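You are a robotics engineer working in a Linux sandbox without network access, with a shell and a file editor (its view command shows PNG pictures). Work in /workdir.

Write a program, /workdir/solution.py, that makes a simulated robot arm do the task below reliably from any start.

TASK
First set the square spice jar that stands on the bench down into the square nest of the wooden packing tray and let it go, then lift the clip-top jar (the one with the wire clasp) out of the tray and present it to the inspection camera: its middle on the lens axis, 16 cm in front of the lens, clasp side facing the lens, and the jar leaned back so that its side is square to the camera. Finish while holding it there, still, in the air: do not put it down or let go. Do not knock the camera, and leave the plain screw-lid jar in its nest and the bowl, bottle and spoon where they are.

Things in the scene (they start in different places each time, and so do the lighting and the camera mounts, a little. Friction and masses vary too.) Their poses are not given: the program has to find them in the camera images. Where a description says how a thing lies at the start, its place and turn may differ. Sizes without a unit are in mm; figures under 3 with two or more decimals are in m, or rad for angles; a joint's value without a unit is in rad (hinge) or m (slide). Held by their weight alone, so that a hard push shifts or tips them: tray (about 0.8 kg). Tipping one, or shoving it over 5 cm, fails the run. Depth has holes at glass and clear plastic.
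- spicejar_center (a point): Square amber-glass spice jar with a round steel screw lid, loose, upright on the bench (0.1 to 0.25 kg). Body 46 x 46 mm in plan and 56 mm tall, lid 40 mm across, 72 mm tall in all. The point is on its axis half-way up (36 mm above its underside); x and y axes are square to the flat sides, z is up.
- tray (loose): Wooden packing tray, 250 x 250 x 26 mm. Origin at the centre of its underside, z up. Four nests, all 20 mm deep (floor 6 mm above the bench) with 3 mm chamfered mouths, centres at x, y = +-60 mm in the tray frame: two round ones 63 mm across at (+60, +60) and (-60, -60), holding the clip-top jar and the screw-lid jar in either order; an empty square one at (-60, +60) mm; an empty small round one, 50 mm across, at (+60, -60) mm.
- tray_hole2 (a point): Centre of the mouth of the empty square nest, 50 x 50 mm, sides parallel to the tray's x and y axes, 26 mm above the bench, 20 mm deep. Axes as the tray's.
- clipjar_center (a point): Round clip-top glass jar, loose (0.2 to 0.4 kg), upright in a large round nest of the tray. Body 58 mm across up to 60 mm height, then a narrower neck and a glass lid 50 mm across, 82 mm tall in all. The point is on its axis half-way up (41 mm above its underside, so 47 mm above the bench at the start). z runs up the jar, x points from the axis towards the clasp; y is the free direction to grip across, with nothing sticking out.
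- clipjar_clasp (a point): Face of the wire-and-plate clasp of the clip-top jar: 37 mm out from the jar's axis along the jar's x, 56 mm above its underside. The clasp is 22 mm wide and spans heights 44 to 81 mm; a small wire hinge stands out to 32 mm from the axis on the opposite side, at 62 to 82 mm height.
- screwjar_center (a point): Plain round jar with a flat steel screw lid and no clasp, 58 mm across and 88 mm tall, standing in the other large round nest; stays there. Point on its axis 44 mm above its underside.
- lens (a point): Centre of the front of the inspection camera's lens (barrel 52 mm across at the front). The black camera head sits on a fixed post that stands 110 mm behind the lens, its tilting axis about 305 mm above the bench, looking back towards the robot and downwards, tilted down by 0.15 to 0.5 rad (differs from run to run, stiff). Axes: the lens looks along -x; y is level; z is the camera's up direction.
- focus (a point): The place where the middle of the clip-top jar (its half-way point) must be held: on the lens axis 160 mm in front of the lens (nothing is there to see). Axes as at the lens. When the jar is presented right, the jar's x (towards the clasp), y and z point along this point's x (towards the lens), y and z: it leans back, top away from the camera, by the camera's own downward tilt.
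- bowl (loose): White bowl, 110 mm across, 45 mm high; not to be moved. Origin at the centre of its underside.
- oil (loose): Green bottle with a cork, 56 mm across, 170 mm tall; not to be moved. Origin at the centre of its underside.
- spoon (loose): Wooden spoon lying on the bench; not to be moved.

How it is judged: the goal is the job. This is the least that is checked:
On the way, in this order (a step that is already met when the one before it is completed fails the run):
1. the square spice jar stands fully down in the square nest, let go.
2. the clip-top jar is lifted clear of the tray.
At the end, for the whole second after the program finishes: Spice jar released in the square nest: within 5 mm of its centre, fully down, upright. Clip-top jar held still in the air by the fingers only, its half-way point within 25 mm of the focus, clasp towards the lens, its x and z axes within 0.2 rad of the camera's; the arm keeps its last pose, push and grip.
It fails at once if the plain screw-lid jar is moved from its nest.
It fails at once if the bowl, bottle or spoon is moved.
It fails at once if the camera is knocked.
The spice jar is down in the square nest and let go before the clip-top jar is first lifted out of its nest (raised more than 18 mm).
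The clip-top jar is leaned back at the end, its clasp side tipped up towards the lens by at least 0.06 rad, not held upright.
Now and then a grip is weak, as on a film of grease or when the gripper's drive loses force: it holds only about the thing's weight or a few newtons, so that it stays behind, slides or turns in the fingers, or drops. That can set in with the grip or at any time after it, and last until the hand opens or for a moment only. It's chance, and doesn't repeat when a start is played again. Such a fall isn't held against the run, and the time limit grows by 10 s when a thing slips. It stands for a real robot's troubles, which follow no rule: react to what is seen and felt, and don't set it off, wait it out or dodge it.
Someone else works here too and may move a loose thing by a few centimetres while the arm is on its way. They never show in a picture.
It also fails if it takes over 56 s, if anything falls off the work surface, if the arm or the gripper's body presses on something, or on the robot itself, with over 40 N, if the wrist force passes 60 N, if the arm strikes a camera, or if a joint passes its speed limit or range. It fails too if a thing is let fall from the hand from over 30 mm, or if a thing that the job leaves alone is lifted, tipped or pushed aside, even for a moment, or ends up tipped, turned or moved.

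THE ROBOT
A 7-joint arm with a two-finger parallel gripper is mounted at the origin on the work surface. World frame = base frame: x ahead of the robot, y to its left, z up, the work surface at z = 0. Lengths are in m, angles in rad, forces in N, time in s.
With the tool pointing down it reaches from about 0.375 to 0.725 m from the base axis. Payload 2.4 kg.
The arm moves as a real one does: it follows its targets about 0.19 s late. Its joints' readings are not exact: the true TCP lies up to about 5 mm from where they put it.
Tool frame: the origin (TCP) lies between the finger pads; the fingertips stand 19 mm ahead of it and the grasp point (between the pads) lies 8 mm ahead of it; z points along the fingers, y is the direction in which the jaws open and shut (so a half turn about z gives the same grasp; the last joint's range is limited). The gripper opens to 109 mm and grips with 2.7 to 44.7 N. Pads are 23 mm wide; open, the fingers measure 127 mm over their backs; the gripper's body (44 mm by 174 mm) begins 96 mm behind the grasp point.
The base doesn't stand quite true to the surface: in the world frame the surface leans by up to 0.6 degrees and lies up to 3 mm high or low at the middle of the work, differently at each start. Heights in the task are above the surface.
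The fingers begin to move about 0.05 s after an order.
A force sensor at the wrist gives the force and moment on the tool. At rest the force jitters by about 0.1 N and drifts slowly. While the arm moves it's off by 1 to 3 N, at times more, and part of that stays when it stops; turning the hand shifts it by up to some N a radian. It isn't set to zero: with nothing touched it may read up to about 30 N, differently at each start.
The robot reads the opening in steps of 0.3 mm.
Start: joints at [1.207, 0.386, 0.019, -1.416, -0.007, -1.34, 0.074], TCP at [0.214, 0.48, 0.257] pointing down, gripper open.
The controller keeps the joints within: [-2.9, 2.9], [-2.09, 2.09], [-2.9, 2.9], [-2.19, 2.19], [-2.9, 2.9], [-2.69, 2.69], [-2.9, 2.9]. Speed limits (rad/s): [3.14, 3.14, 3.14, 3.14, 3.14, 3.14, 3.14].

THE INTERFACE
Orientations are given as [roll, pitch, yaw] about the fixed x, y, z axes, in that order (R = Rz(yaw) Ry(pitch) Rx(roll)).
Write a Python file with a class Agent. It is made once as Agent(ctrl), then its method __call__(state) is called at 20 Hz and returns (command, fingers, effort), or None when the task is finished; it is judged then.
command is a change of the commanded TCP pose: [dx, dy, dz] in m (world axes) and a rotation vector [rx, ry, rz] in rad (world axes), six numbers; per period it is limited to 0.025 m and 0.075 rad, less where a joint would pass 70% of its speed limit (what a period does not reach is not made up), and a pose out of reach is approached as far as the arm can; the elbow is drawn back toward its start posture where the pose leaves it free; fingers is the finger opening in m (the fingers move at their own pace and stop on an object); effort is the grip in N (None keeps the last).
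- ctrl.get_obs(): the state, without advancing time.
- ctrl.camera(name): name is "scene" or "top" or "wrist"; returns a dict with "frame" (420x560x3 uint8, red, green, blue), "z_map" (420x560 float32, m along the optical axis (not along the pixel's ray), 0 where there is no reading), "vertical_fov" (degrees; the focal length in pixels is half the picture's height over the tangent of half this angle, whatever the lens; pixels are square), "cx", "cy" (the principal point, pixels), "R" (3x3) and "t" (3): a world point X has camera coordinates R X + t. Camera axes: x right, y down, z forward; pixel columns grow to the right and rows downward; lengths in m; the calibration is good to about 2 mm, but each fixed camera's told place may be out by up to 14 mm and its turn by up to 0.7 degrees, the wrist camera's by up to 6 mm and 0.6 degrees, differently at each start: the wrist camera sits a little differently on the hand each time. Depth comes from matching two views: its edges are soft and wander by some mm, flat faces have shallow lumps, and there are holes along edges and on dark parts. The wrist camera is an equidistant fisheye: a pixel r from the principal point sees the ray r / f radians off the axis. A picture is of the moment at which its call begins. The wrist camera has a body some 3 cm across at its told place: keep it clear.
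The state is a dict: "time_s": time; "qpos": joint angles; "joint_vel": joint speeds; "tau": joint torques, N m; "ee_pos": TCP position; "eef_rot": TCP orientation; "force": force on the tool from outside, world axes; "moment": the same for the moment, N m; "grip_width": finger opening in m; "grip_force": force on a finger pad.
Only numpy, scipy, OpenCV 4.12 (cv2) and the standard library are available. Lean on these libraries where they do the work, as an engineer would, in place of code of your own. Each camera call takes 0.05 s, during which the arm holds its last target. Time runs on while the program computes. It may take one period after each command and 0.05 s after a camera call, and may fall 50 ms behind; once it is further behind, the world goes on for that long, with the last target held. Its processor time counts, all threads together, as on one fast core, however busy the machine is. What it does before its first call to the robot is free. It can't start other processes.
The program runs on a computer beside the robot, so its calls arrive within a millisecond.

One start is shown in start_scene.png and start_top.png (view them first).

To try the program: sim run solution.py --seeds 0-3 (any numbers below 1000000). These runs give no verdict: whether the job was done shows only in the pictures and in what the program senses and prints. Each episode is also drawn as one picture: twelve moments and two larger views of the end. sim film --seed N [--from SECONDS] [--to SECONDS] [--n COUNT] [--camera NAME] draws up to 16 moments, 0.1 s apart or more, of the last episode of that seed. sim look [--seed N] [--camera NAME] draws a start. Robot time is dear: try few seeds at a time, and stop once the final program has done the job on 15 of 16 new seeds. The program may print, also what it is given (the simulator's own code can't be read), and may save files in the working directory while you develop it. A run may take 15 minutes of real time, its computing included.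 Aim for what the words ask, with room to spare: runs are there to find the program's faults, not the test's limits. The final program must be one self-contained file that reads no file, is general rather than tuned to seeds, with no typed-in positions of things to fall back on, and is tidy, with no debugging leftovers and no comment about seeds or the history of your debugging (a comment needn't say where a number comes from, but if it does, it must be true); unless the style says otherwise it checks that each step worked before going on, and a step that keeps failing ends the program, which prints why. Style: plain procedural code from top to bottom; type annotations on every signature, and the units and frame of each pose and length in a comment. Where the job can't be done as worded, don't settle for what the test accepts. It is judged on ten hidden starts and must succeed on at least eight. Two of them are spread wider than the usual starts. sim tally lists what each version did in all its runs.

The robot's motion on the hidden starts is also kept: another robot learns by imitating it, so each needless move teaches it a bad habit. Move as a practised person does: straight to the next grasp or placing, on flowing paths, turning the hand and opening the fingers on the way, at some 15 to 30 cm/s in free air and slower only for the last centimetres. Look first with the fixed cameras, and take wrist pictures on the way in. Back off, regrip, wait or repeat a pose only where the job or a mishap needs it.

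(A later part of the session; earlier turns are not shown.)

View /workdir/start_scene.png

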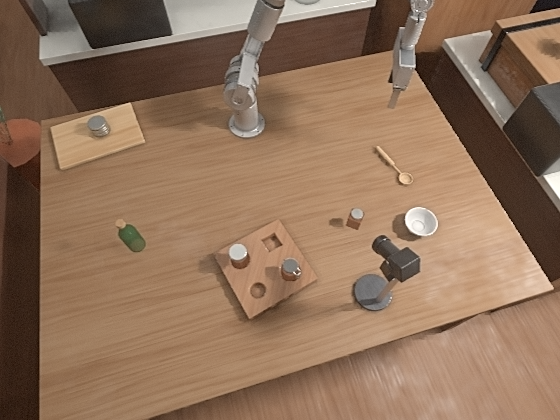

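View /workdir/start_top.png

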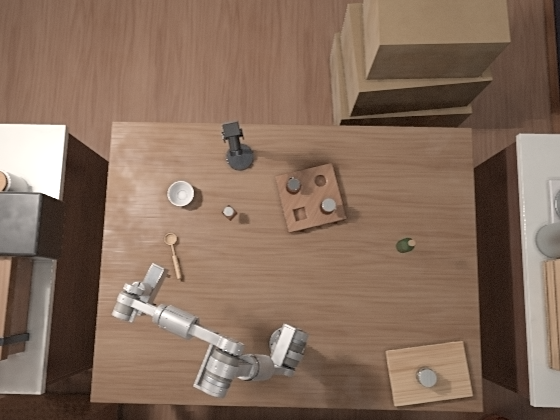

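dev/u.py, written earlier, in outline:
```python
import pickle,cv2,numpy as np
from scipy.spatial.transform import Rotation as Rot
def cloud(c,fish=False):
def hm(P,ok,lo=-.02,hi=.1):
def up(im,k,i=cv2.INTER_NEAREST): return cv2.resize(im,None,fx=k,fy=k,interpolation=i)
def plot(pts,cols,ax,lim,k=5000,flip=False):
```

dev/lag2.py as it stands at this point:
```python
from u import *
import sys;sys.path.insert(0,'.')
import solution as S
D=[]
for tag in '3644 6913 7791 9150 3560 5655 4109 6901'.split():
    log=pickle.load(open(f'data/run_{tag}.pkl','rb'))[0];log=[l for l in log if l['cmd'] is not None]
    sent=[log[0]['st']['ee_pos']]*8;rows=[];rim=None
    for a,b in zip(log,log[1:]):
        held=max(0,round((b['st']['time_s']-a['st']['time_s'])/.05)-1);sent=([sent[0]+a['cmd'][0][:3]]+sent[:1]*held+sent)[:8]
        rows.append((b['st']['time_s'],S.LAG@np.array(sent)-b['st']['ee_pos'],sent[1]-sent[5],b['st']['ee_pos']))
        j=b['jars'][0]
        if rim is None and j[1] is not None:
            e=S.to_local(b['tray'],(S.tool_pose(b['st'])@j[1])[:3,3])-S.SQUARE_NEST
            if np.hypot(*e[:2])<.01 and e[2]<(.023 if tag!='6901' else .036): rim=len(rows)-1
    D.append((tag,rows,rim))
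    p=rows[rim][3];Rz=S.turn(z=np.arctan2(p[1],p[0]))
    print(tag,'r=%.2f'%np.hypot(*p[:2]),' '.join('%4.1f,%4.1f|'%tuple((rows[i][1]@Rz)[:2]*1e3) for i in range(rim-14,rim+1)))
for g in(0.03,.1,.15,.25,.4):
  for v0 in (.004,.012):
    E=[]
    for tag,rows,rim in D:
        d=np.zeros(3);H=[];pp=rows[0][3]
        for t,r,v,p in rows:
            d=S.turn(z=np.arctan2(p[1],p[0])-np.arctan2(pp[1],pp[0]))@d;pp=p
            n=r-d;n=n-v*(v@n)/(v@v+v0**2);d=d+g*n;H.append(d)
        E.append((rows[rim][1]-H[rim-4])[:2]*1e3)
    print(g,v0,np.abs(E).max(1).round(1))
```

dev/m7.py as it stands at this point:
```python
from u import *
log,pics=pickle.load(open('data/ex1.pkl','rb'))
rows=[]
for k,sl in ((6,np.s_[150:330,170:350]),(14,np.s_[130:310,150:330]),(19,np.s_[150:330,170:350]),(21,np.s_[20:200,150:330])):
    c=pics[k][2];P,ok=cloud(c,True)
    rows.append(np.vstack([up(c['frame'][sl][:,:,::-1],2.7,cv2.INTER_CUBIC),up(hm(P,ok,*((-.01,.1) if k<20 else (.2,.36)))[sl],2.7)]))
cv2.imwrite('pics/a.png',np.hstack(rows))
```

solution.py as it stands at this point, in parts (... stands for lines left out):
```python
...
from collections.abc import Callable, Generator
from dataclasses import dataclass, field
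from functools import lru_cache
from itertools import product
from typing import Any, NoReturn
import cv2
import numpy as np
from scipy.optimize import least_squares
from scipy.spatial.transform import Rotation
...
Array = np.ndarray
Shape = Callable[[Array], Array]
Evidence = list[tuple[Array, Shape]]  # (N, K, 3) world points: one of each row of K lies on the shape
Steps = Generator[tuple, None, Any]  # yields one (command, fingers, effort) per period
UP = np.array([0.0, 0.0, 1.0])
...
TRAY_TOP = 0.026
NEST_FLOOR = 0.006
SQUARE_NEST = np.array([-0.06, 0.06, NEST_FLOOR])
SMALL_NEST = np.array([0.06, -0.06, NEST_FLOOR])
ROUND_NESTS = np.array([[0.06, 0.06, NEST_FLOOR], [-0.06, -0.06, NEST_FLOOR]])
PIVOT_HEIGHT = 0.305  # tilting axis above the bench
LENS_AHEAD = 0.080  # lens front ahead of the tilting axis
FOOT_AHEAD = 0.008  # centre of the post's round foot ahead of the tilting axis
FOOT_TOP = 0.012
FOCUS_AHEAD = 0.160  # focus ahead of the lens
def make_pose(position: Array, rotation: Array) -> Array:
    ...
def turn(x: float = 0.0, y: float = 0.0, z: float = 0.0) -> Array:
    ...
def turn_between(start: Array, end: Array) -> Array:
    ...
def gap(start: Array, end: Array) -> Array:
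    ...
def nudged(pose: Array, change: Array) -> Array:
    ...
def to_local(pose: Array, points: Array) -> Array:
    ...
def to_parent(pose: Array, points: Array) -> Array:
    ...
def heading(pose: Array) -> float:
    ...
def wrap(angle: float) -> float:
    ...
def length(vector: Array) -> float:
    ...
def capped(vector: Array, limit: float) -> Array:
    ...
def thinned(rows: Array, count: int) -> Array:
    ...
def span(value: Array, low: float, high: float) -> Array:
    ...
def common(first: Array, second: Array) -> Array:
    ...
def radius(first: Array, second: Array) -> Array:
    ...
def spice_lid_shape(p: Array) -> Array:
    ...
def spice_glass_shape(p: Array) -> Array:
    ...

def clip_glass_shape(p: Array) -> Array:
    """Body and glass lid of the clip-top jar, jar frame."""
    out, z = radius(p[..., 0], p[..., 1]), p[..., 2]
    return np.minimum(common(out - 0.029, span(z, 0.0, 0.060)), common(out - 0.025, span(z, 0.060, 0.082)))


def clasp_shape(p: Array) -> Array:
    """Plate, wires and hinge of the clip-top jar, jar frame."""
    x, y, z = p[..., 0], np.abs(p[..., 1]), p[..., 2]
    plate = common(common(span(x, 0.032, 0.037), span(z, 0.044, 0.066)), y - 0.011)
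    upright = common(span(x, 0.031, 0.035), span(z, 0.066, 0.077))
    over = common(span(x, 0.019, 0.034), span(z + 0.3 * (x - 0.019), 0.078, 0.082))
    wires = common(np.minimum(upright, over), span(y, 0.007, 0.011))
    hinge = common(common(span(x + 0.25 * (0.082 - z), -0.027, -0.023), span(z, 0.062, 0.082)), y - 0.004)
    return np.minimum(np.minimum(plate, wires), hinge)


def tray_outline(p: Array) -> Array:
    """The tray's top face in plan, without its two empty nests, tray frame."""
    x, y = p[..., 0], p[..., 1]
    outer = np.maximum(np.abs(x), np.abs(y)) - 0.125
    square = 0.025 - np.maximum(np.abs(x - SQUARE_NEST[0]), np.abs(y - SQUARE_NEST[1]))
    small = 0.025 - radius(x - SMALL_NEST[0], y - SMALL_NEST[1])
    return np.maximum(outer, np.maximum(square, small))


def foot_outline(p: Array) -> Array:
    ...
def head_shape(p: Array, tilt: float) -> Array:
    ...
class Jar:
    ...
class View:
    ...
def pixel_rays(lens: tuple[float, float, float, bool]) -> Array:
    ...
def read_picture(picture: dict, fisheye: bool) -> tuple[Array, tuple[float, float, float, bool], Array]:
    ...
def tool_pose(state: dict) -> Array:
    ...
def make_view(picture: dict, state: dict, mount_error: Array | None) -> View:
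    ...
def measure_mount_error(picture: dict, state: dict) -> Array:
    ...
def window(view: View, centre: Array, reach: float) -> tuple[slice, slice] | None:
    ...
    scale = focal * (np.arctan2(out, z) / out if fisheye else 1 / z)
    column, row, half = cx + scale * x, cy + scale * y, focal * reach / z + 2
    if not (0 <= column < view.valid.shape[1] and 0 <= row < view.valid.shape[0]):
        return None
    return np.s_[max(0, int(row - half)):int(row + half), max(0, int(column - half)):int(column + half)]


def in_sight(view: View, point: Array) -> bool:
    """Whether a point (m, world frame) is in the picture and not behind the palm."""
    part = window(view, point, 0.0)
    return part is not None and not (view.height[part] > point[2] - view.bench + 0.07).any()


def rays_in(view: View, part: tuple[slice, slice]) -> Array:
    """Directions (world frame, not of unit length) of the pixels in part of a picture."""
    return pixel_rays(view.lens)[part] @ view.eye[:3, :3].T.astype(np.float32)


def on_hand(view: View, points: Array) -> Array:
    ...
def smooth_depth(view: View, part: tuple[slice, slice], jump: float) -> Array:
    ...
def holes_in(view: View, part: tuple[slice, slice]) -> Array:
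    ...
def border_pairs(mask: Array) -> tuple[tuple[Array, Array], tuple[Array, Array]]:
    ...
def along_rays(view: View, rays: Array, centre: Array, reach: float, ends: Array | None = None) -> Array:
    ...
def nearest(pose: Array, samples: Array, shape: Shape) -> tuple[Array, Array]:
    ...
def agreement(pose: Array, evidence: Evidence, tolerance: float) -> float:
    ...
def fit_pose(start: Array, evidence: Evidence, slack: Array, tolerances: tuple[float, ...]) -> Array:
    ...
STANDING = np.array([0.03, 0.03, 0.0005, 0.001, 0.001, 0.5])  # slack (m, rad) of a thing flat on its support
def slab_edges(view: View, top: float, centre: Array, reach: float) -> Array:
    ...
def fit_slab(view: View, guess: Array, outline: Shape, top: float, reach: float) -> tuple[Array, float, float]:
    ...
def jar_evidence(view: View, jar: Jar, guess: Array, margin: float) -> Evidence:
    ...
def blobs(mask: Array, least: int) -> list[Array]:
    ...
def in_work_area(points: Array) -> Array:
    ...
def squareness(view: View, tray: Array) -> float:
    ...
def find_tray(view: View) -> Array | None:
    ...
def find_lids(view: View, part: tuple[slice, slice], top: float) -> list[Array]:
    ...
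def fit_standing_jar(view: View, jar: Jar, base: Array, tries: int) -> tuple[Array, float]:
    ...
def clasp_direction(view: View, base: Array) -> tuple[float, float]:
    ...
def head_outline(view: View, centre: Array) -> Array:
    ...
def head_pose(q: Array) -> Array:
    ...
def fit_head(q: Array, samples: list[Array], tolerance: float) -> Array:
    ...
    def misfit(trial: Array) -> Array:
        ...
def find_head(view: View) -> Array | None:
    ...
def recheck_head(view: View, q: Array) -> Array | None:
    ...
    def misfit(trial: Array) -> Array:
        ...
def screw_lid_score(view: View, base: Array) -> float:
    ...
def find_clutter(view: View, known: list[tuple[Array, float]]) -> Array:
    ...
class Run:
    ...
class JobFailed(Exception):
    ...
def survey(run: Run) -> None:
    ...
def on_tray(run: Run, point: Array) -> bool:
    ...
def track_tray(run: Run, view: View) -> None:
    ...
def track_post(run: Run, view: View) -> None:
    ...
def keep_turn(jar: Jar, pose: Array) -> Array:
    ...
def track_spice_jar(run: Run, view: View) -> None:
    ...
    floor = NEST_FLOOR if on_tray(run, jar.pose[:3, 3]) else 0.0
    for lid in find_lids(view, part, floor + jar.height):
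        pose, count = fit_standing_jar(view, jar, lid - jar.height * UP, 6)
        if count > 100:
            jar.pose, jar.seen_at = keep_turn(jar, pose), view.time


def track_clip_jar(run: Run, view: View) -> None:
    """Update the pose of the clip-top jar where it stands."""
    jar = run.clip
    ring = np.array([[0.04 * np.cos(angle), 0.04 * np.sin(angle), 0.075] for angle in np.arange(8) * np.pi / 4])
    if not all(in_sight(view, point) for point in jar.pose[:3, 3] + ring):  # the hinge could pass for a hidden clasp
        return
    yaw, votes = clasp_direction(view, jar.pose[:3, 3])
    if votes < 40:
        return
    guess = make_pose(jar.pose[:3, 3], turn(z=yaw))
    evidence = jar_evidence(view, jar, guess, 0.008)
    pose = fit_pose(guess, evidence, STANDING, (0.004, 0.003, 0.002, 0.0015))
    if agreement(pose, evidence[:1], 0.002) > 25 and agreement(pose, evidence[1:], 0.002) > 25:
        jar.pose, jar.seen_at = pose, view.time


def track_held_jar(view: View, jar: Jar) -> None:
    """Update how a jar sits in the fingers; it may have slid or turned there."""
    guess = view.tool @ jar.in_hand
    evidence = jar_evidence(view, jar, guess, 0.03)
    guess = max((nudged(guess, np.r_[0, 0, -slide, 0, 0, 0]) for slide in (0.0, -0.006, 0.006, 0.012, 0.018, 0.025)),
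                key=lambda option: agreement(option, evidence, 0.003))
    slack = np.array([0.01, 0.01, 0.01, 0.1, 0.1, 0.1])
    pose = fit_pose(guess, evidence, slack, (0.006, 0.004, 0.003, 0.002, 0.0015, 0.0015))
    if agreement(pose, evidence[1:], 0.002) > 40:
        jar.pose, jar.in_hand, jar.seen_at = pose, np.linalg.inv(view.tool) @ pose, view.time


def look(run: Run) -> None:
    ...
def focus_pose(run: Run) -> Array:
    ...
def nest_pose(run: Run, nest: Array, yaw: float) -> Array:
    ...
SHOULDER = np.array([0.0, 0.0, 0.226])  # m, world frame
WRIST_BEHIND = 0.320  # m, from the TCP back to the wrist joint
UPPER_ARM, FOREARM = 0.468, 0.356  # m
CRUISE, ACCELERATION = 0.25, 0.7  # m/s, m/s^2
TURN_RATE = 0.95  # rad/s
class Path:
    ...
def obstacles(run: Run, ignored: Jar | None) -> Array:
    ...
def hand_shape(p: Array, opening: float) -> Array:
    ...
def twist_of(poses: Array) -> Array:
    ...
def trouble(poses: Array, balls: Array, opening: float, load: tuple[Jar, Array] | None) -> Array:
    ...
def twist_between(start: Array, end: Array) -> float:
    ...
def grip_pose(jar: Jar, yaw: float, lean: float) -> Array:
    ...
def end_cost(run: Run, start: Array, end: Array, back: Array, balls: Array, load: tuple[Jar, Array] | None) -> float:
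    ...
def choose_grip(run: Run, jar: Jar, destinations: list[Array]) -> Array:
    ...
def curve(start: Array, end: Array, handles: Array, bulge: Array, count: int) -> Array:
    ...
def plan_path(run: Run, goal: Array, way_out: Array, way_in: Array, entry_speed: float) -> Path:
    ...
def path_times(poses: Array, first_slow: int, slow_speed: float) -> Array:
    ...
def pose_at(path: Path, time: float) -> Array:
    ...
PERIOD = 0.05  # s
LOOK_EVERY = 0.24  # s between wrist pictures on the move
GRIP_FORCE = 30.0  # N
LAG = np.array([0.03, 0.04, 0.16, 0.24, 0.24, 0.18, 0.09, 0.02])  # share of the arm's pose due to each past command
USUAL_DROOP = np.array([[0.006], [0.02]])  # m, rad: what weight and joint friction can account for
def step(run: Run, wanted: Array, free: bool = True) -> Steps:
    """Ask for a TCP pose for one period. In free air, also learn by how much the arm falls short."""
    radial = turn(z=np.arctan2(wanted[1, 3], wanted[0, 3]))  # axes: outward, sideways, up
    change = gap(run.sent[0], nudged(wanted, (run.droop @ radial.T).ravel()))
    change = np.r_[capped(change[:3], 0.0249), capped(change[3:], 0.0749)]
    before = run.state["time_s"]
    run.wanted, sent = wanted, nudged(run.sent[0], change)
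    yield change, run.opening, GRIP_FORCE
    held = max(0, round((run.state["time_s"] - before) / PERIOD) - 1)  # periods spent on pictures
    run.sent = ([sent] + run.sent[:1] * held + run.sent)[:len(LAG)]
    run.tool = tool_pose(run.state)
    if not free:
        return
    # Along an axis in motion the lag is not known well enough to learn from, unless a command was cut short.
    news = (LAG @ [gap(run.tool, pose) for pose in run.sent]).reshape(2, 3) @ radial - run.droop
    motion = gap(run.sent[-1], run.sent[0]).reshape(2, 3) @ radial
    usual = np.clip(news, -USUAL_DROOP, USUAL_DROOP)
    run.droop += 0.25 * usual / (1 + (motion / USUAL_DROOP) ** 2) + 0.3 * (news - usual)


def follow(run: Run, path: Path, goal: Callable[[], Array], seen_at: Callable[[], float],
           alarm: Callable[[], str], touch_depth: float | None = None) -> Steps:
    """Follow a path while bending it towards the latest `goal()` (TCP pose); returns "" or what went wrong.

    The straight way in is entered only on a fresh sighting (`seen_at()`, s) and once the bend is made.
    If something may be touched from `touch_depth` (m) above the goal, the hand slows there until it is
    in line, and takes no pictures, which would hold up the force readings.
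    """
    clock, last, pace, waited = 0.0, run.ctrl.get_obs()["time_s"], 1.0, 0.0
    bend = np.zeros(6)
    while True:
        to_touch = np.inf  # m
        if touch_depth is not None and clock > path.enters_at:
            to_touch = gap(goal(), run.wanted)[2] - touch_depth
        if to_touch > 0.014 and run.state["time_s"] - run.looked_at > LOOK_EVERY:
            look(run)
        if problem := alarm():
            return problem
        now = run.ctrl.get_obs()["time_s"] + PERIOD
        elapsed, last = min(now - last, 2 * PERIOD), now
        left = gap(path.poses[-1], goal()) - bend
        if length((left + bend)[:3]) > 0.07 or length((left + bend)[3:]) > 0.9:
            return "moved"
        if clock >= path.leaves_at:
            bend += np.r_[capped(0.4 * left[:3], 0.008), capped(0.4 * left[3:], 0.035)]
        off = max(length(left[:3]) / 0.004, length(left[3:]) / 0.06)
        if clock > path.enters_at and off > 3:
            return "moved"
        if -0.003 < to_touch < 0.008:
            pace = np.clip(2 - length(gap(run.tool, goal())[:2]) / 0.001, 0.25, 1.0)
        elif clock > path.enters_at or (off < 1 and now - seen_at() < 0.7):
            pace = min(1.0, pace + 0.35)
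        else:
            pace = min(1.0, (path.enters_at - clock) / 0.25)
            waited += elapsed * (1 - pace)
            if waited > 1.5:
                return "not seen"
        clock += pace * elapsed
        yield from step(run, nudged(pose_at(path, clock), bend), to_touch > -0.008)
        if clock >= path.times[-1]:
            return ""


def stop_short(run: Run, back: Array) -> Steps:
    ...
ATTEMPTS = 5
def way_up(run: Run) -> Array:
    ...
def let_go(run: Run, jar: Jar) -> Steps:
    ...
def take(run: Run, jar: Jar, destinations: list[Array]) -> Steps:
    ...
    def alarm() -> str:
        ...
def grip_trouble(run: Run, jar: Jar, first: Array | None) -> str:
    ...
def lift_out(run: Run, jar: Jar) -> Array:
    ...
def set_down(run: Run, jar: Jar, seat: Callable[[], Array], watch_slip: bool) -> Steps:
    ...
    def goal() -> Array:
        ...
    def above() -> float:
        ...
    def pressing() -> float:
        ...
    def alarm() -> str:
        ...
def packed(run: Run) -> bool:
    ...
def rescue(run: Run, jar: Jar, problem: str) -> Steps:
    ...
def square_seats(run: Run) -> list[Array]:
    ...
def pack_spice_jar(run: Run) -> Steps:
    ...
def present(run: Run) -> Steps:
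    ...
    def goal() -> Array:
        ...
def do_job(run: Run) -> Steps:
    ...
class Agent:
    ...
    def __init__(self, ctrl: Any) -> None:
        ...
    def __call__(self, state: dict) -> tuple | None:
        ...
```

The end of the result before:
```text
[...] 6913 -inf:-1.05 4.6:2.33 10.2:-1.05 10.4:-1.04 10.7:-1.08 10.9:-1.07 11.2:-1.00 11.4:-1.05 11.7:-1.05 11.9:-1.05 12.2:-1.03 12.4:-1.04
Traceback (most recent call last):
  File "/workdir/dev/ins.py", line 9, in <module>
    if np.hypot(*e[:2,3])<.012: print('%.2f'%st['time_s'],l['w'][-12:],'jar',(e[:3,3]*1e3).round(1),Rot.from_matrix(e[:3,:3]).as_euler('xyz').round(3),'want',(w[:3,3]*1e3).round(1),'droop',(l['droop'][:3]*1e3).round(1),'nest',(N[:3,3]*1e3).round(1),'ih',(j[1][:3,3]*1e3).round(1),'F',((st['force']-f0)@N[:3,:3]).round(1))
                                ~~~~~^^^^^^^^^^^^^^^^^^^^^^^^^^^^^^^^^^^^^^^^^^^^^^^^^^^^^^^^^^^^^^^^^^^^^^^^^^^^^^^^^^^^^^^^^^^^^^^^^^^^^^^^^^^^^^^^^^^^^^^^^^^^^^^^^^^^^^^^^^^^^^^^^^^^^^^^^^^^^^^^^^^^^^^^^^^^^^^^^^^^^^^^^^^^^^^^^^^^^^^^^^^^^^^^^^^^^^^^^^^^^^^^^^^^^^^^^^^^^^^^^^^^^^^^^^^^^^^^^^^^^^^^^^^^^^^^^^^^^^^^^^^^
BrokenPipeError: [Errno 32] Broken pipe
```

```bash
cd /workdir; sed -i 's/^PUSH=True/PUSH=False/' dev/wrap.py; cat > dev/t9.py <<'E'
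from u import *
import sys;sys.path.insert(0,'.')
import solution as S
pts=[];cases=[]
for tag in '3644 6913 7791 9150 3560 5655 4109'.split():
    log,pics,me=load(tag);last=[l for l in log if l['jars'][1][1] is None][-1]
    rel=np.linalg.inv(last['tray'])@last['jars'][1][0];tend=last['st']['time_s']
    for n,o,c in pics:
        if n!='wrist' or o['time_s']>tend or o['time_s']<.5: continue
        l=min(log,key=lambda l:abs(l['st']['time_s']-o['time_s']));J=l['tray']@rel
        v=S.make_view(c,o,me);part=S.window(v,J[:3,3]+[0,0,.05],.06)
        if part is None: continue
        cases.append((tag,o,c,me,J))
        if o['time_s']>4:
            P=v.points[part][S.smooth_depth(v,part,.012)];L=S.to_local(J,P[~S.on_hand(v,P)]);pts.append(L[(np.hypot(L[:,0],L[:,1])<.045)&(L[:,2]>.03)&(L[:,2]<.095)][::6])
for i in range(0,len(cases),20): pickle.dump(cases[i:i+20],open('data/clasp_%d.pkl'%(i//20),'wb'))
print(len(cases));A=np.vstack(pts)
cv2.imwrite('pics/a.png',np.hstack([plot([A],[(0,0,0)],(0,1),((-.05,.05),(-.04,.04)),9000,True)[:630],plot([A[abs(A[:,1])<.013]],[(0,0,0)],(0,2),((-.05,.05),(.025,.0951)),9000,True)[:630]]))
E
python3 dev/t9.py
```

View /workdir/pics/a.png

```text
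140
```

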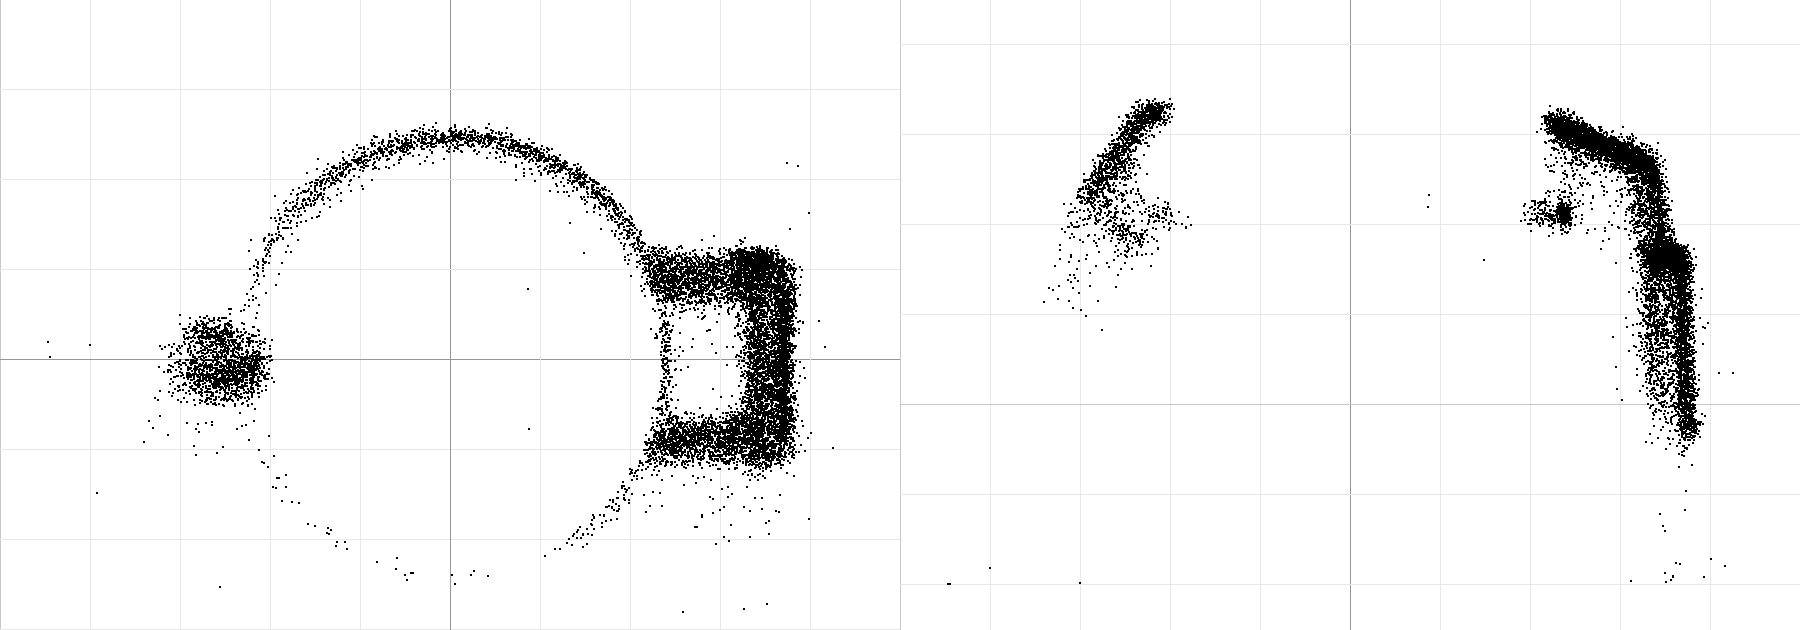

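```bash
cd /workdir; python3 - <<'E'
s=open('solution.py').read()
def rep(a,b,n=1):
    global s
    assert s.count(a)>=1,a
    s=s.replace(a,b)
a=s.index("def clasp_shape");b=s.index("def tray_outline")
s=s[:a]+'''def clasp_shape(p: Array) -> Array:
    """Plate, wires, hinge and sealing ring of the clip-top jar, jar frame."""
    x, y, z = p[..., 0], np.abs(p[..., 1]), p[..., 2]
    plate = common(common(span(x, 0.033, 0.037), span(z, 0.045, 0.067)), y - 0.011)
    upright = common(span(x, 0.032, 0.035), span(z, 0.066, 0.077))
    over = common(span(x, 0.022, 0.034), span(z + 0.4 * (x - 0.022), 0.079, 0.082))
    wires = common(np.minimum(upright, over), span(y, 0.0075, 0.011))
    hinge = common(common(span(x + 0.6 * (0.082 - z), -0.024, -0.020), span(z, 0.068, 0.083)), y - 0.003)
    ring = radius(radius(x, y) - 0.0237, z - 0.071) - 0.001
    return np.minimum(np.minimum(plate, wires), np.minimum(hinge, ring))


'''+s[b:]
a=s.index("def track_clip_jar");b=s.index("def track_held_jar")
s=s[:a]+'''def track_clip_jar(run: Run, view: View) -> None:
    """Update the pose of the clip-top jar where it stands."""
    jar = run.clip
    base = jar.pose[:3, 3]
    evidence = jar_evidence(view, jar, make_pose(base, np.eye(3)), 0.02)
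    if not evidence or len(evidence[1][0]) < 25:
        return
    yaws = np.linspace(-np.pi, np.pi, 40, endpoint=False)
    local = (evidence[1][0][:, 0] - base) @ Rotation.from_rotvec(yaws[:, None] * UP).as_matrix()
    votes = np.exp(-(clasp_shape(local) / 0.003) ** 2).mean(1)
    yaw = yaws[votes.argmax()]
    print_margin.append(votes.max() - votes[np.abs(wrap(yaws - yaw)) > 1.0].max())
    if votes.max() - votes[np.abs(wrap(yaws - yaw)) > 1.0].max() < 0.2:  # the hinge alone can pass for the clasp
        return
    guess = make_pose(base, turn(z=yaw))
    evidence = jar_evidence(view, jar, guess, 0.008)
    pose = fit_pose(guess, evidence, STANDING, (0.004, 0.003, 0.002, 0.0015))
    if agreement(pose, evidence[:1], 0.002) > 25 and agreement(pose, evidence[1:], 0.002) > 20:
        jar.pose, jar.seen_at = pose, view.time


'''+s[b:]
a=s.index("def in_sight");b=s.index("def rays_in");s=s[:a]+s[b:]
rep('''    usual = np.clip(news, -USUAL_DROOP, USUAL_DROOP)
    run.droop += 0.25 * usual / (1 + (motion / USUAL_DROOP) ** 2) + 0.3 * (news - usual)
''','''    usual, at_rest = np.clip(news, -USUAL_DROOP, USUAL_DROOP), 1 / (1 + (motion / USUAL_DROOP) ** 2)
    run.droop += 0.25 * at_rest * usual
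    run.droop[0, 1] *= 0.85 + 0.15 * at_rest[0, 1]  # sideways there is only friction, which a swing resets
    if (news != usual).any():
        run.sent = [nudged(pose, -0.3 * ((news - usual) @ radial.T).ravel()) for pose in run.sent]
''')
rep("if -0.003 < to_touch < 0.008:\n            pace = np.clip(2 - length(gap(run.tool, goal())[:2]) / 0.001, 0.25, 1.0)",
    "if -0.003 < to_touch < 0.009:\n            pace = np.clip(1.5 - length(gap(run.tool, goal())[:2]) / 0.001, 0.2, 0.7)")
open('solution.py','w').write(s)
E
cat > dev/t10.py <<'E'
from u import *
import sys;sys.path.insert(0,'.')
import solution as S
S.print_margin=[]
r=S.Run(*[None]*5);lt=None
for tag,o,c,me,J in sum([pickle.load(open('data/clasp_%d.pkl'%i,'rb')) for i in range(7)],[]):
    v=S.make_view(c,o,me);r.clip.pose=S.make_pose(J[:3,3]+[.0012,-.0012,0],np.eye(3));r.clip.seen_at=-1;S.print_margin.clear();S.track_clip_jar(r,v)
    if tag!=lt: print('\n',tag,end=' ');lt=tag
    print('%.1f:%s%s'%(o['time_s'],'m%.2f'%S.print_margin[0] if S.print_margin else '-','[%.2f]'%S.wrap(S.heading(r.clip.pose)-S.heading(J)) if r.clip.seen_at>0 else ''),end=' ')
E
python3 dev/t10.py
```

```text

 3644 0.7:- 4.8:m0.23[-0.02] 5.0:m0.32[-0.02] 5.3:m0.41[0.00] 6.4:m0.40[-0.02] 7.0:m0.37[-0.01] 7.6:m0.42[-0.00] 8.2:m0.35[-0.02] 8.8:m0.34[-0.02] 9.4:m0.28[-0.01] 9.6:m0.39[-0.01] 9.9:m0.44[-0.00] 10.1:m0.43[-0.00] 10.7:m0.36[-0.00] 11.0:m0.35[-0.02] 11.2:m0.40[0.00] 11.5:m0.39[-0.02] 12.5:m0.41[-0.01] 13.1:m0.38[-0.01] 13.7:m0.38[0.01] 14.3:m0.35[-0.02] 14.9:m0.36[-0.01] 15.5:m0.27[-0.01] 15.7:m0.34[-0.01] 16.0:m0.37[0.00] 16.2:m0.39[-0.02] 16.5:m0.57[-0.04] 16.7:m0.67[-0.00] 17.0:m0.65[0.01] 17.2:m0.61[-0.00] 
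 6913 1.3:- 1.5:- 1.8:- 2.0:- 2.3:- 2.5:- 4.3:m0.11 4.6:m0.09 4.8:m0.21[-0.01] 5.1:m0.52[-0.03] 6.2:m0.19 6.8:m0.10 7.4:m0.13 8.0:m0.20[-0.02] 8.6:m0.29[-0.03] 9.2:m0.32[-0.02] 9.4:m0.25[-0.05] 9.7:m0.62[-0.05] 9.9:m0.69[-0.02] 10.2:m0.59[-0.01] 10.4:m0.51[0.01] 10.7:m0.52[-0.01] 10.9:m0.59[-0.03] 11.2:m0.55[-0.01] 11.4:m0.66[0.01] 11.7:m0.68[-0.00] 11.9:m0.70[-0.01] 12.2:m0.63[-0.02] 12.4:m0.64[-0.01] 
 7791 1.0:- 1.2:- 1.5:- 1.7:- 2.0:- 2.2:- 2.5:- 4.1:- 4.4:m0.08 6.8:m0.16 7.1:m0.07 7.3:m0.07 7.6:m0.00 7.8:m0.61[-0.03] 8.1:m0.58[-0.04] 8.3:m0.52[-0.04] 8.6:m0.62[-0.03] 8.8:m0.63[-0.05] 9.1:m0.60[-0.04] 9.3:m0.58[-0.04] 
 9150 0.7:- 1.0:m0.14 3.7:m0.54[0.00] 4.0:m0.64[0.01] 4.2:m0.72[-0.02] 5.2:m0.75[-0.03] 5.5:m0.76[-0.03] 5.7:m0.70[-0.02] 6.0:m0.74[0.00] 6.2:m0.68[-0.03] 6.5:m0.72[0.00] 6.7:m0.68[0.01] 7.0:m0.69[-0.01] 7.2:m0.75[-0.02] 
 3560 4.7:m0.36[0.09] 5.0:m0.36[0.08] 5.2:m0.49[0.08] 5.5:m0.63[0.06] 5.8:m0.07 6.0:m0.32[0.12] 6.3:m0.43[0.09] 7.1:m0.18 7.4:m0.11 7.6:m0.13 7.9:m0.53[0.09] 8.1:m0.47[0.08] 8.4:m0.34[0.10] 8.6:m0.55[0.08] 8.9:m0.64[0.08] 9.1:m0.70[0.08] 9.4:m0.67[0.08] 
 5655 0.7:- 1.0:- 4.5:m0.60[0.04] 4.8:m0.66[0.02] 5.0:m0.60[0.01] 5.3:m0.71[0.01] 5.5:m0.69[0.01] 6.4:m0.26[0.03] 6.7:m0.28[0.04] 6.9:m0.28[0.05] 7.2:m0.65[0.03] 7.4:m0.66[0.02] 7.7:m0.69[0.03] 7.9:m0.61[0.01] 8.2:m0.72[0.01] 8.4:m0.76[0.01] 8.7:m0.76[0.00] 8.9:m0.74[0.00] 
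 4109 0.5:m0.09 4.4:m0.40[-0.04] 4.6:m0.46[-0.02] 4.9:m0.49[-0.03] 5.7:m0.59[-0.03] 5.9:m0.56[-0.02] 6.2:m0.53[-0.00] 6.4:m0.57[-0.03] 6.7:m0.54[-0.04] 6.9:m0.65[-0.04] 7.2:m0.67[-0.03] 7.4:m0.68[-0.02]
```

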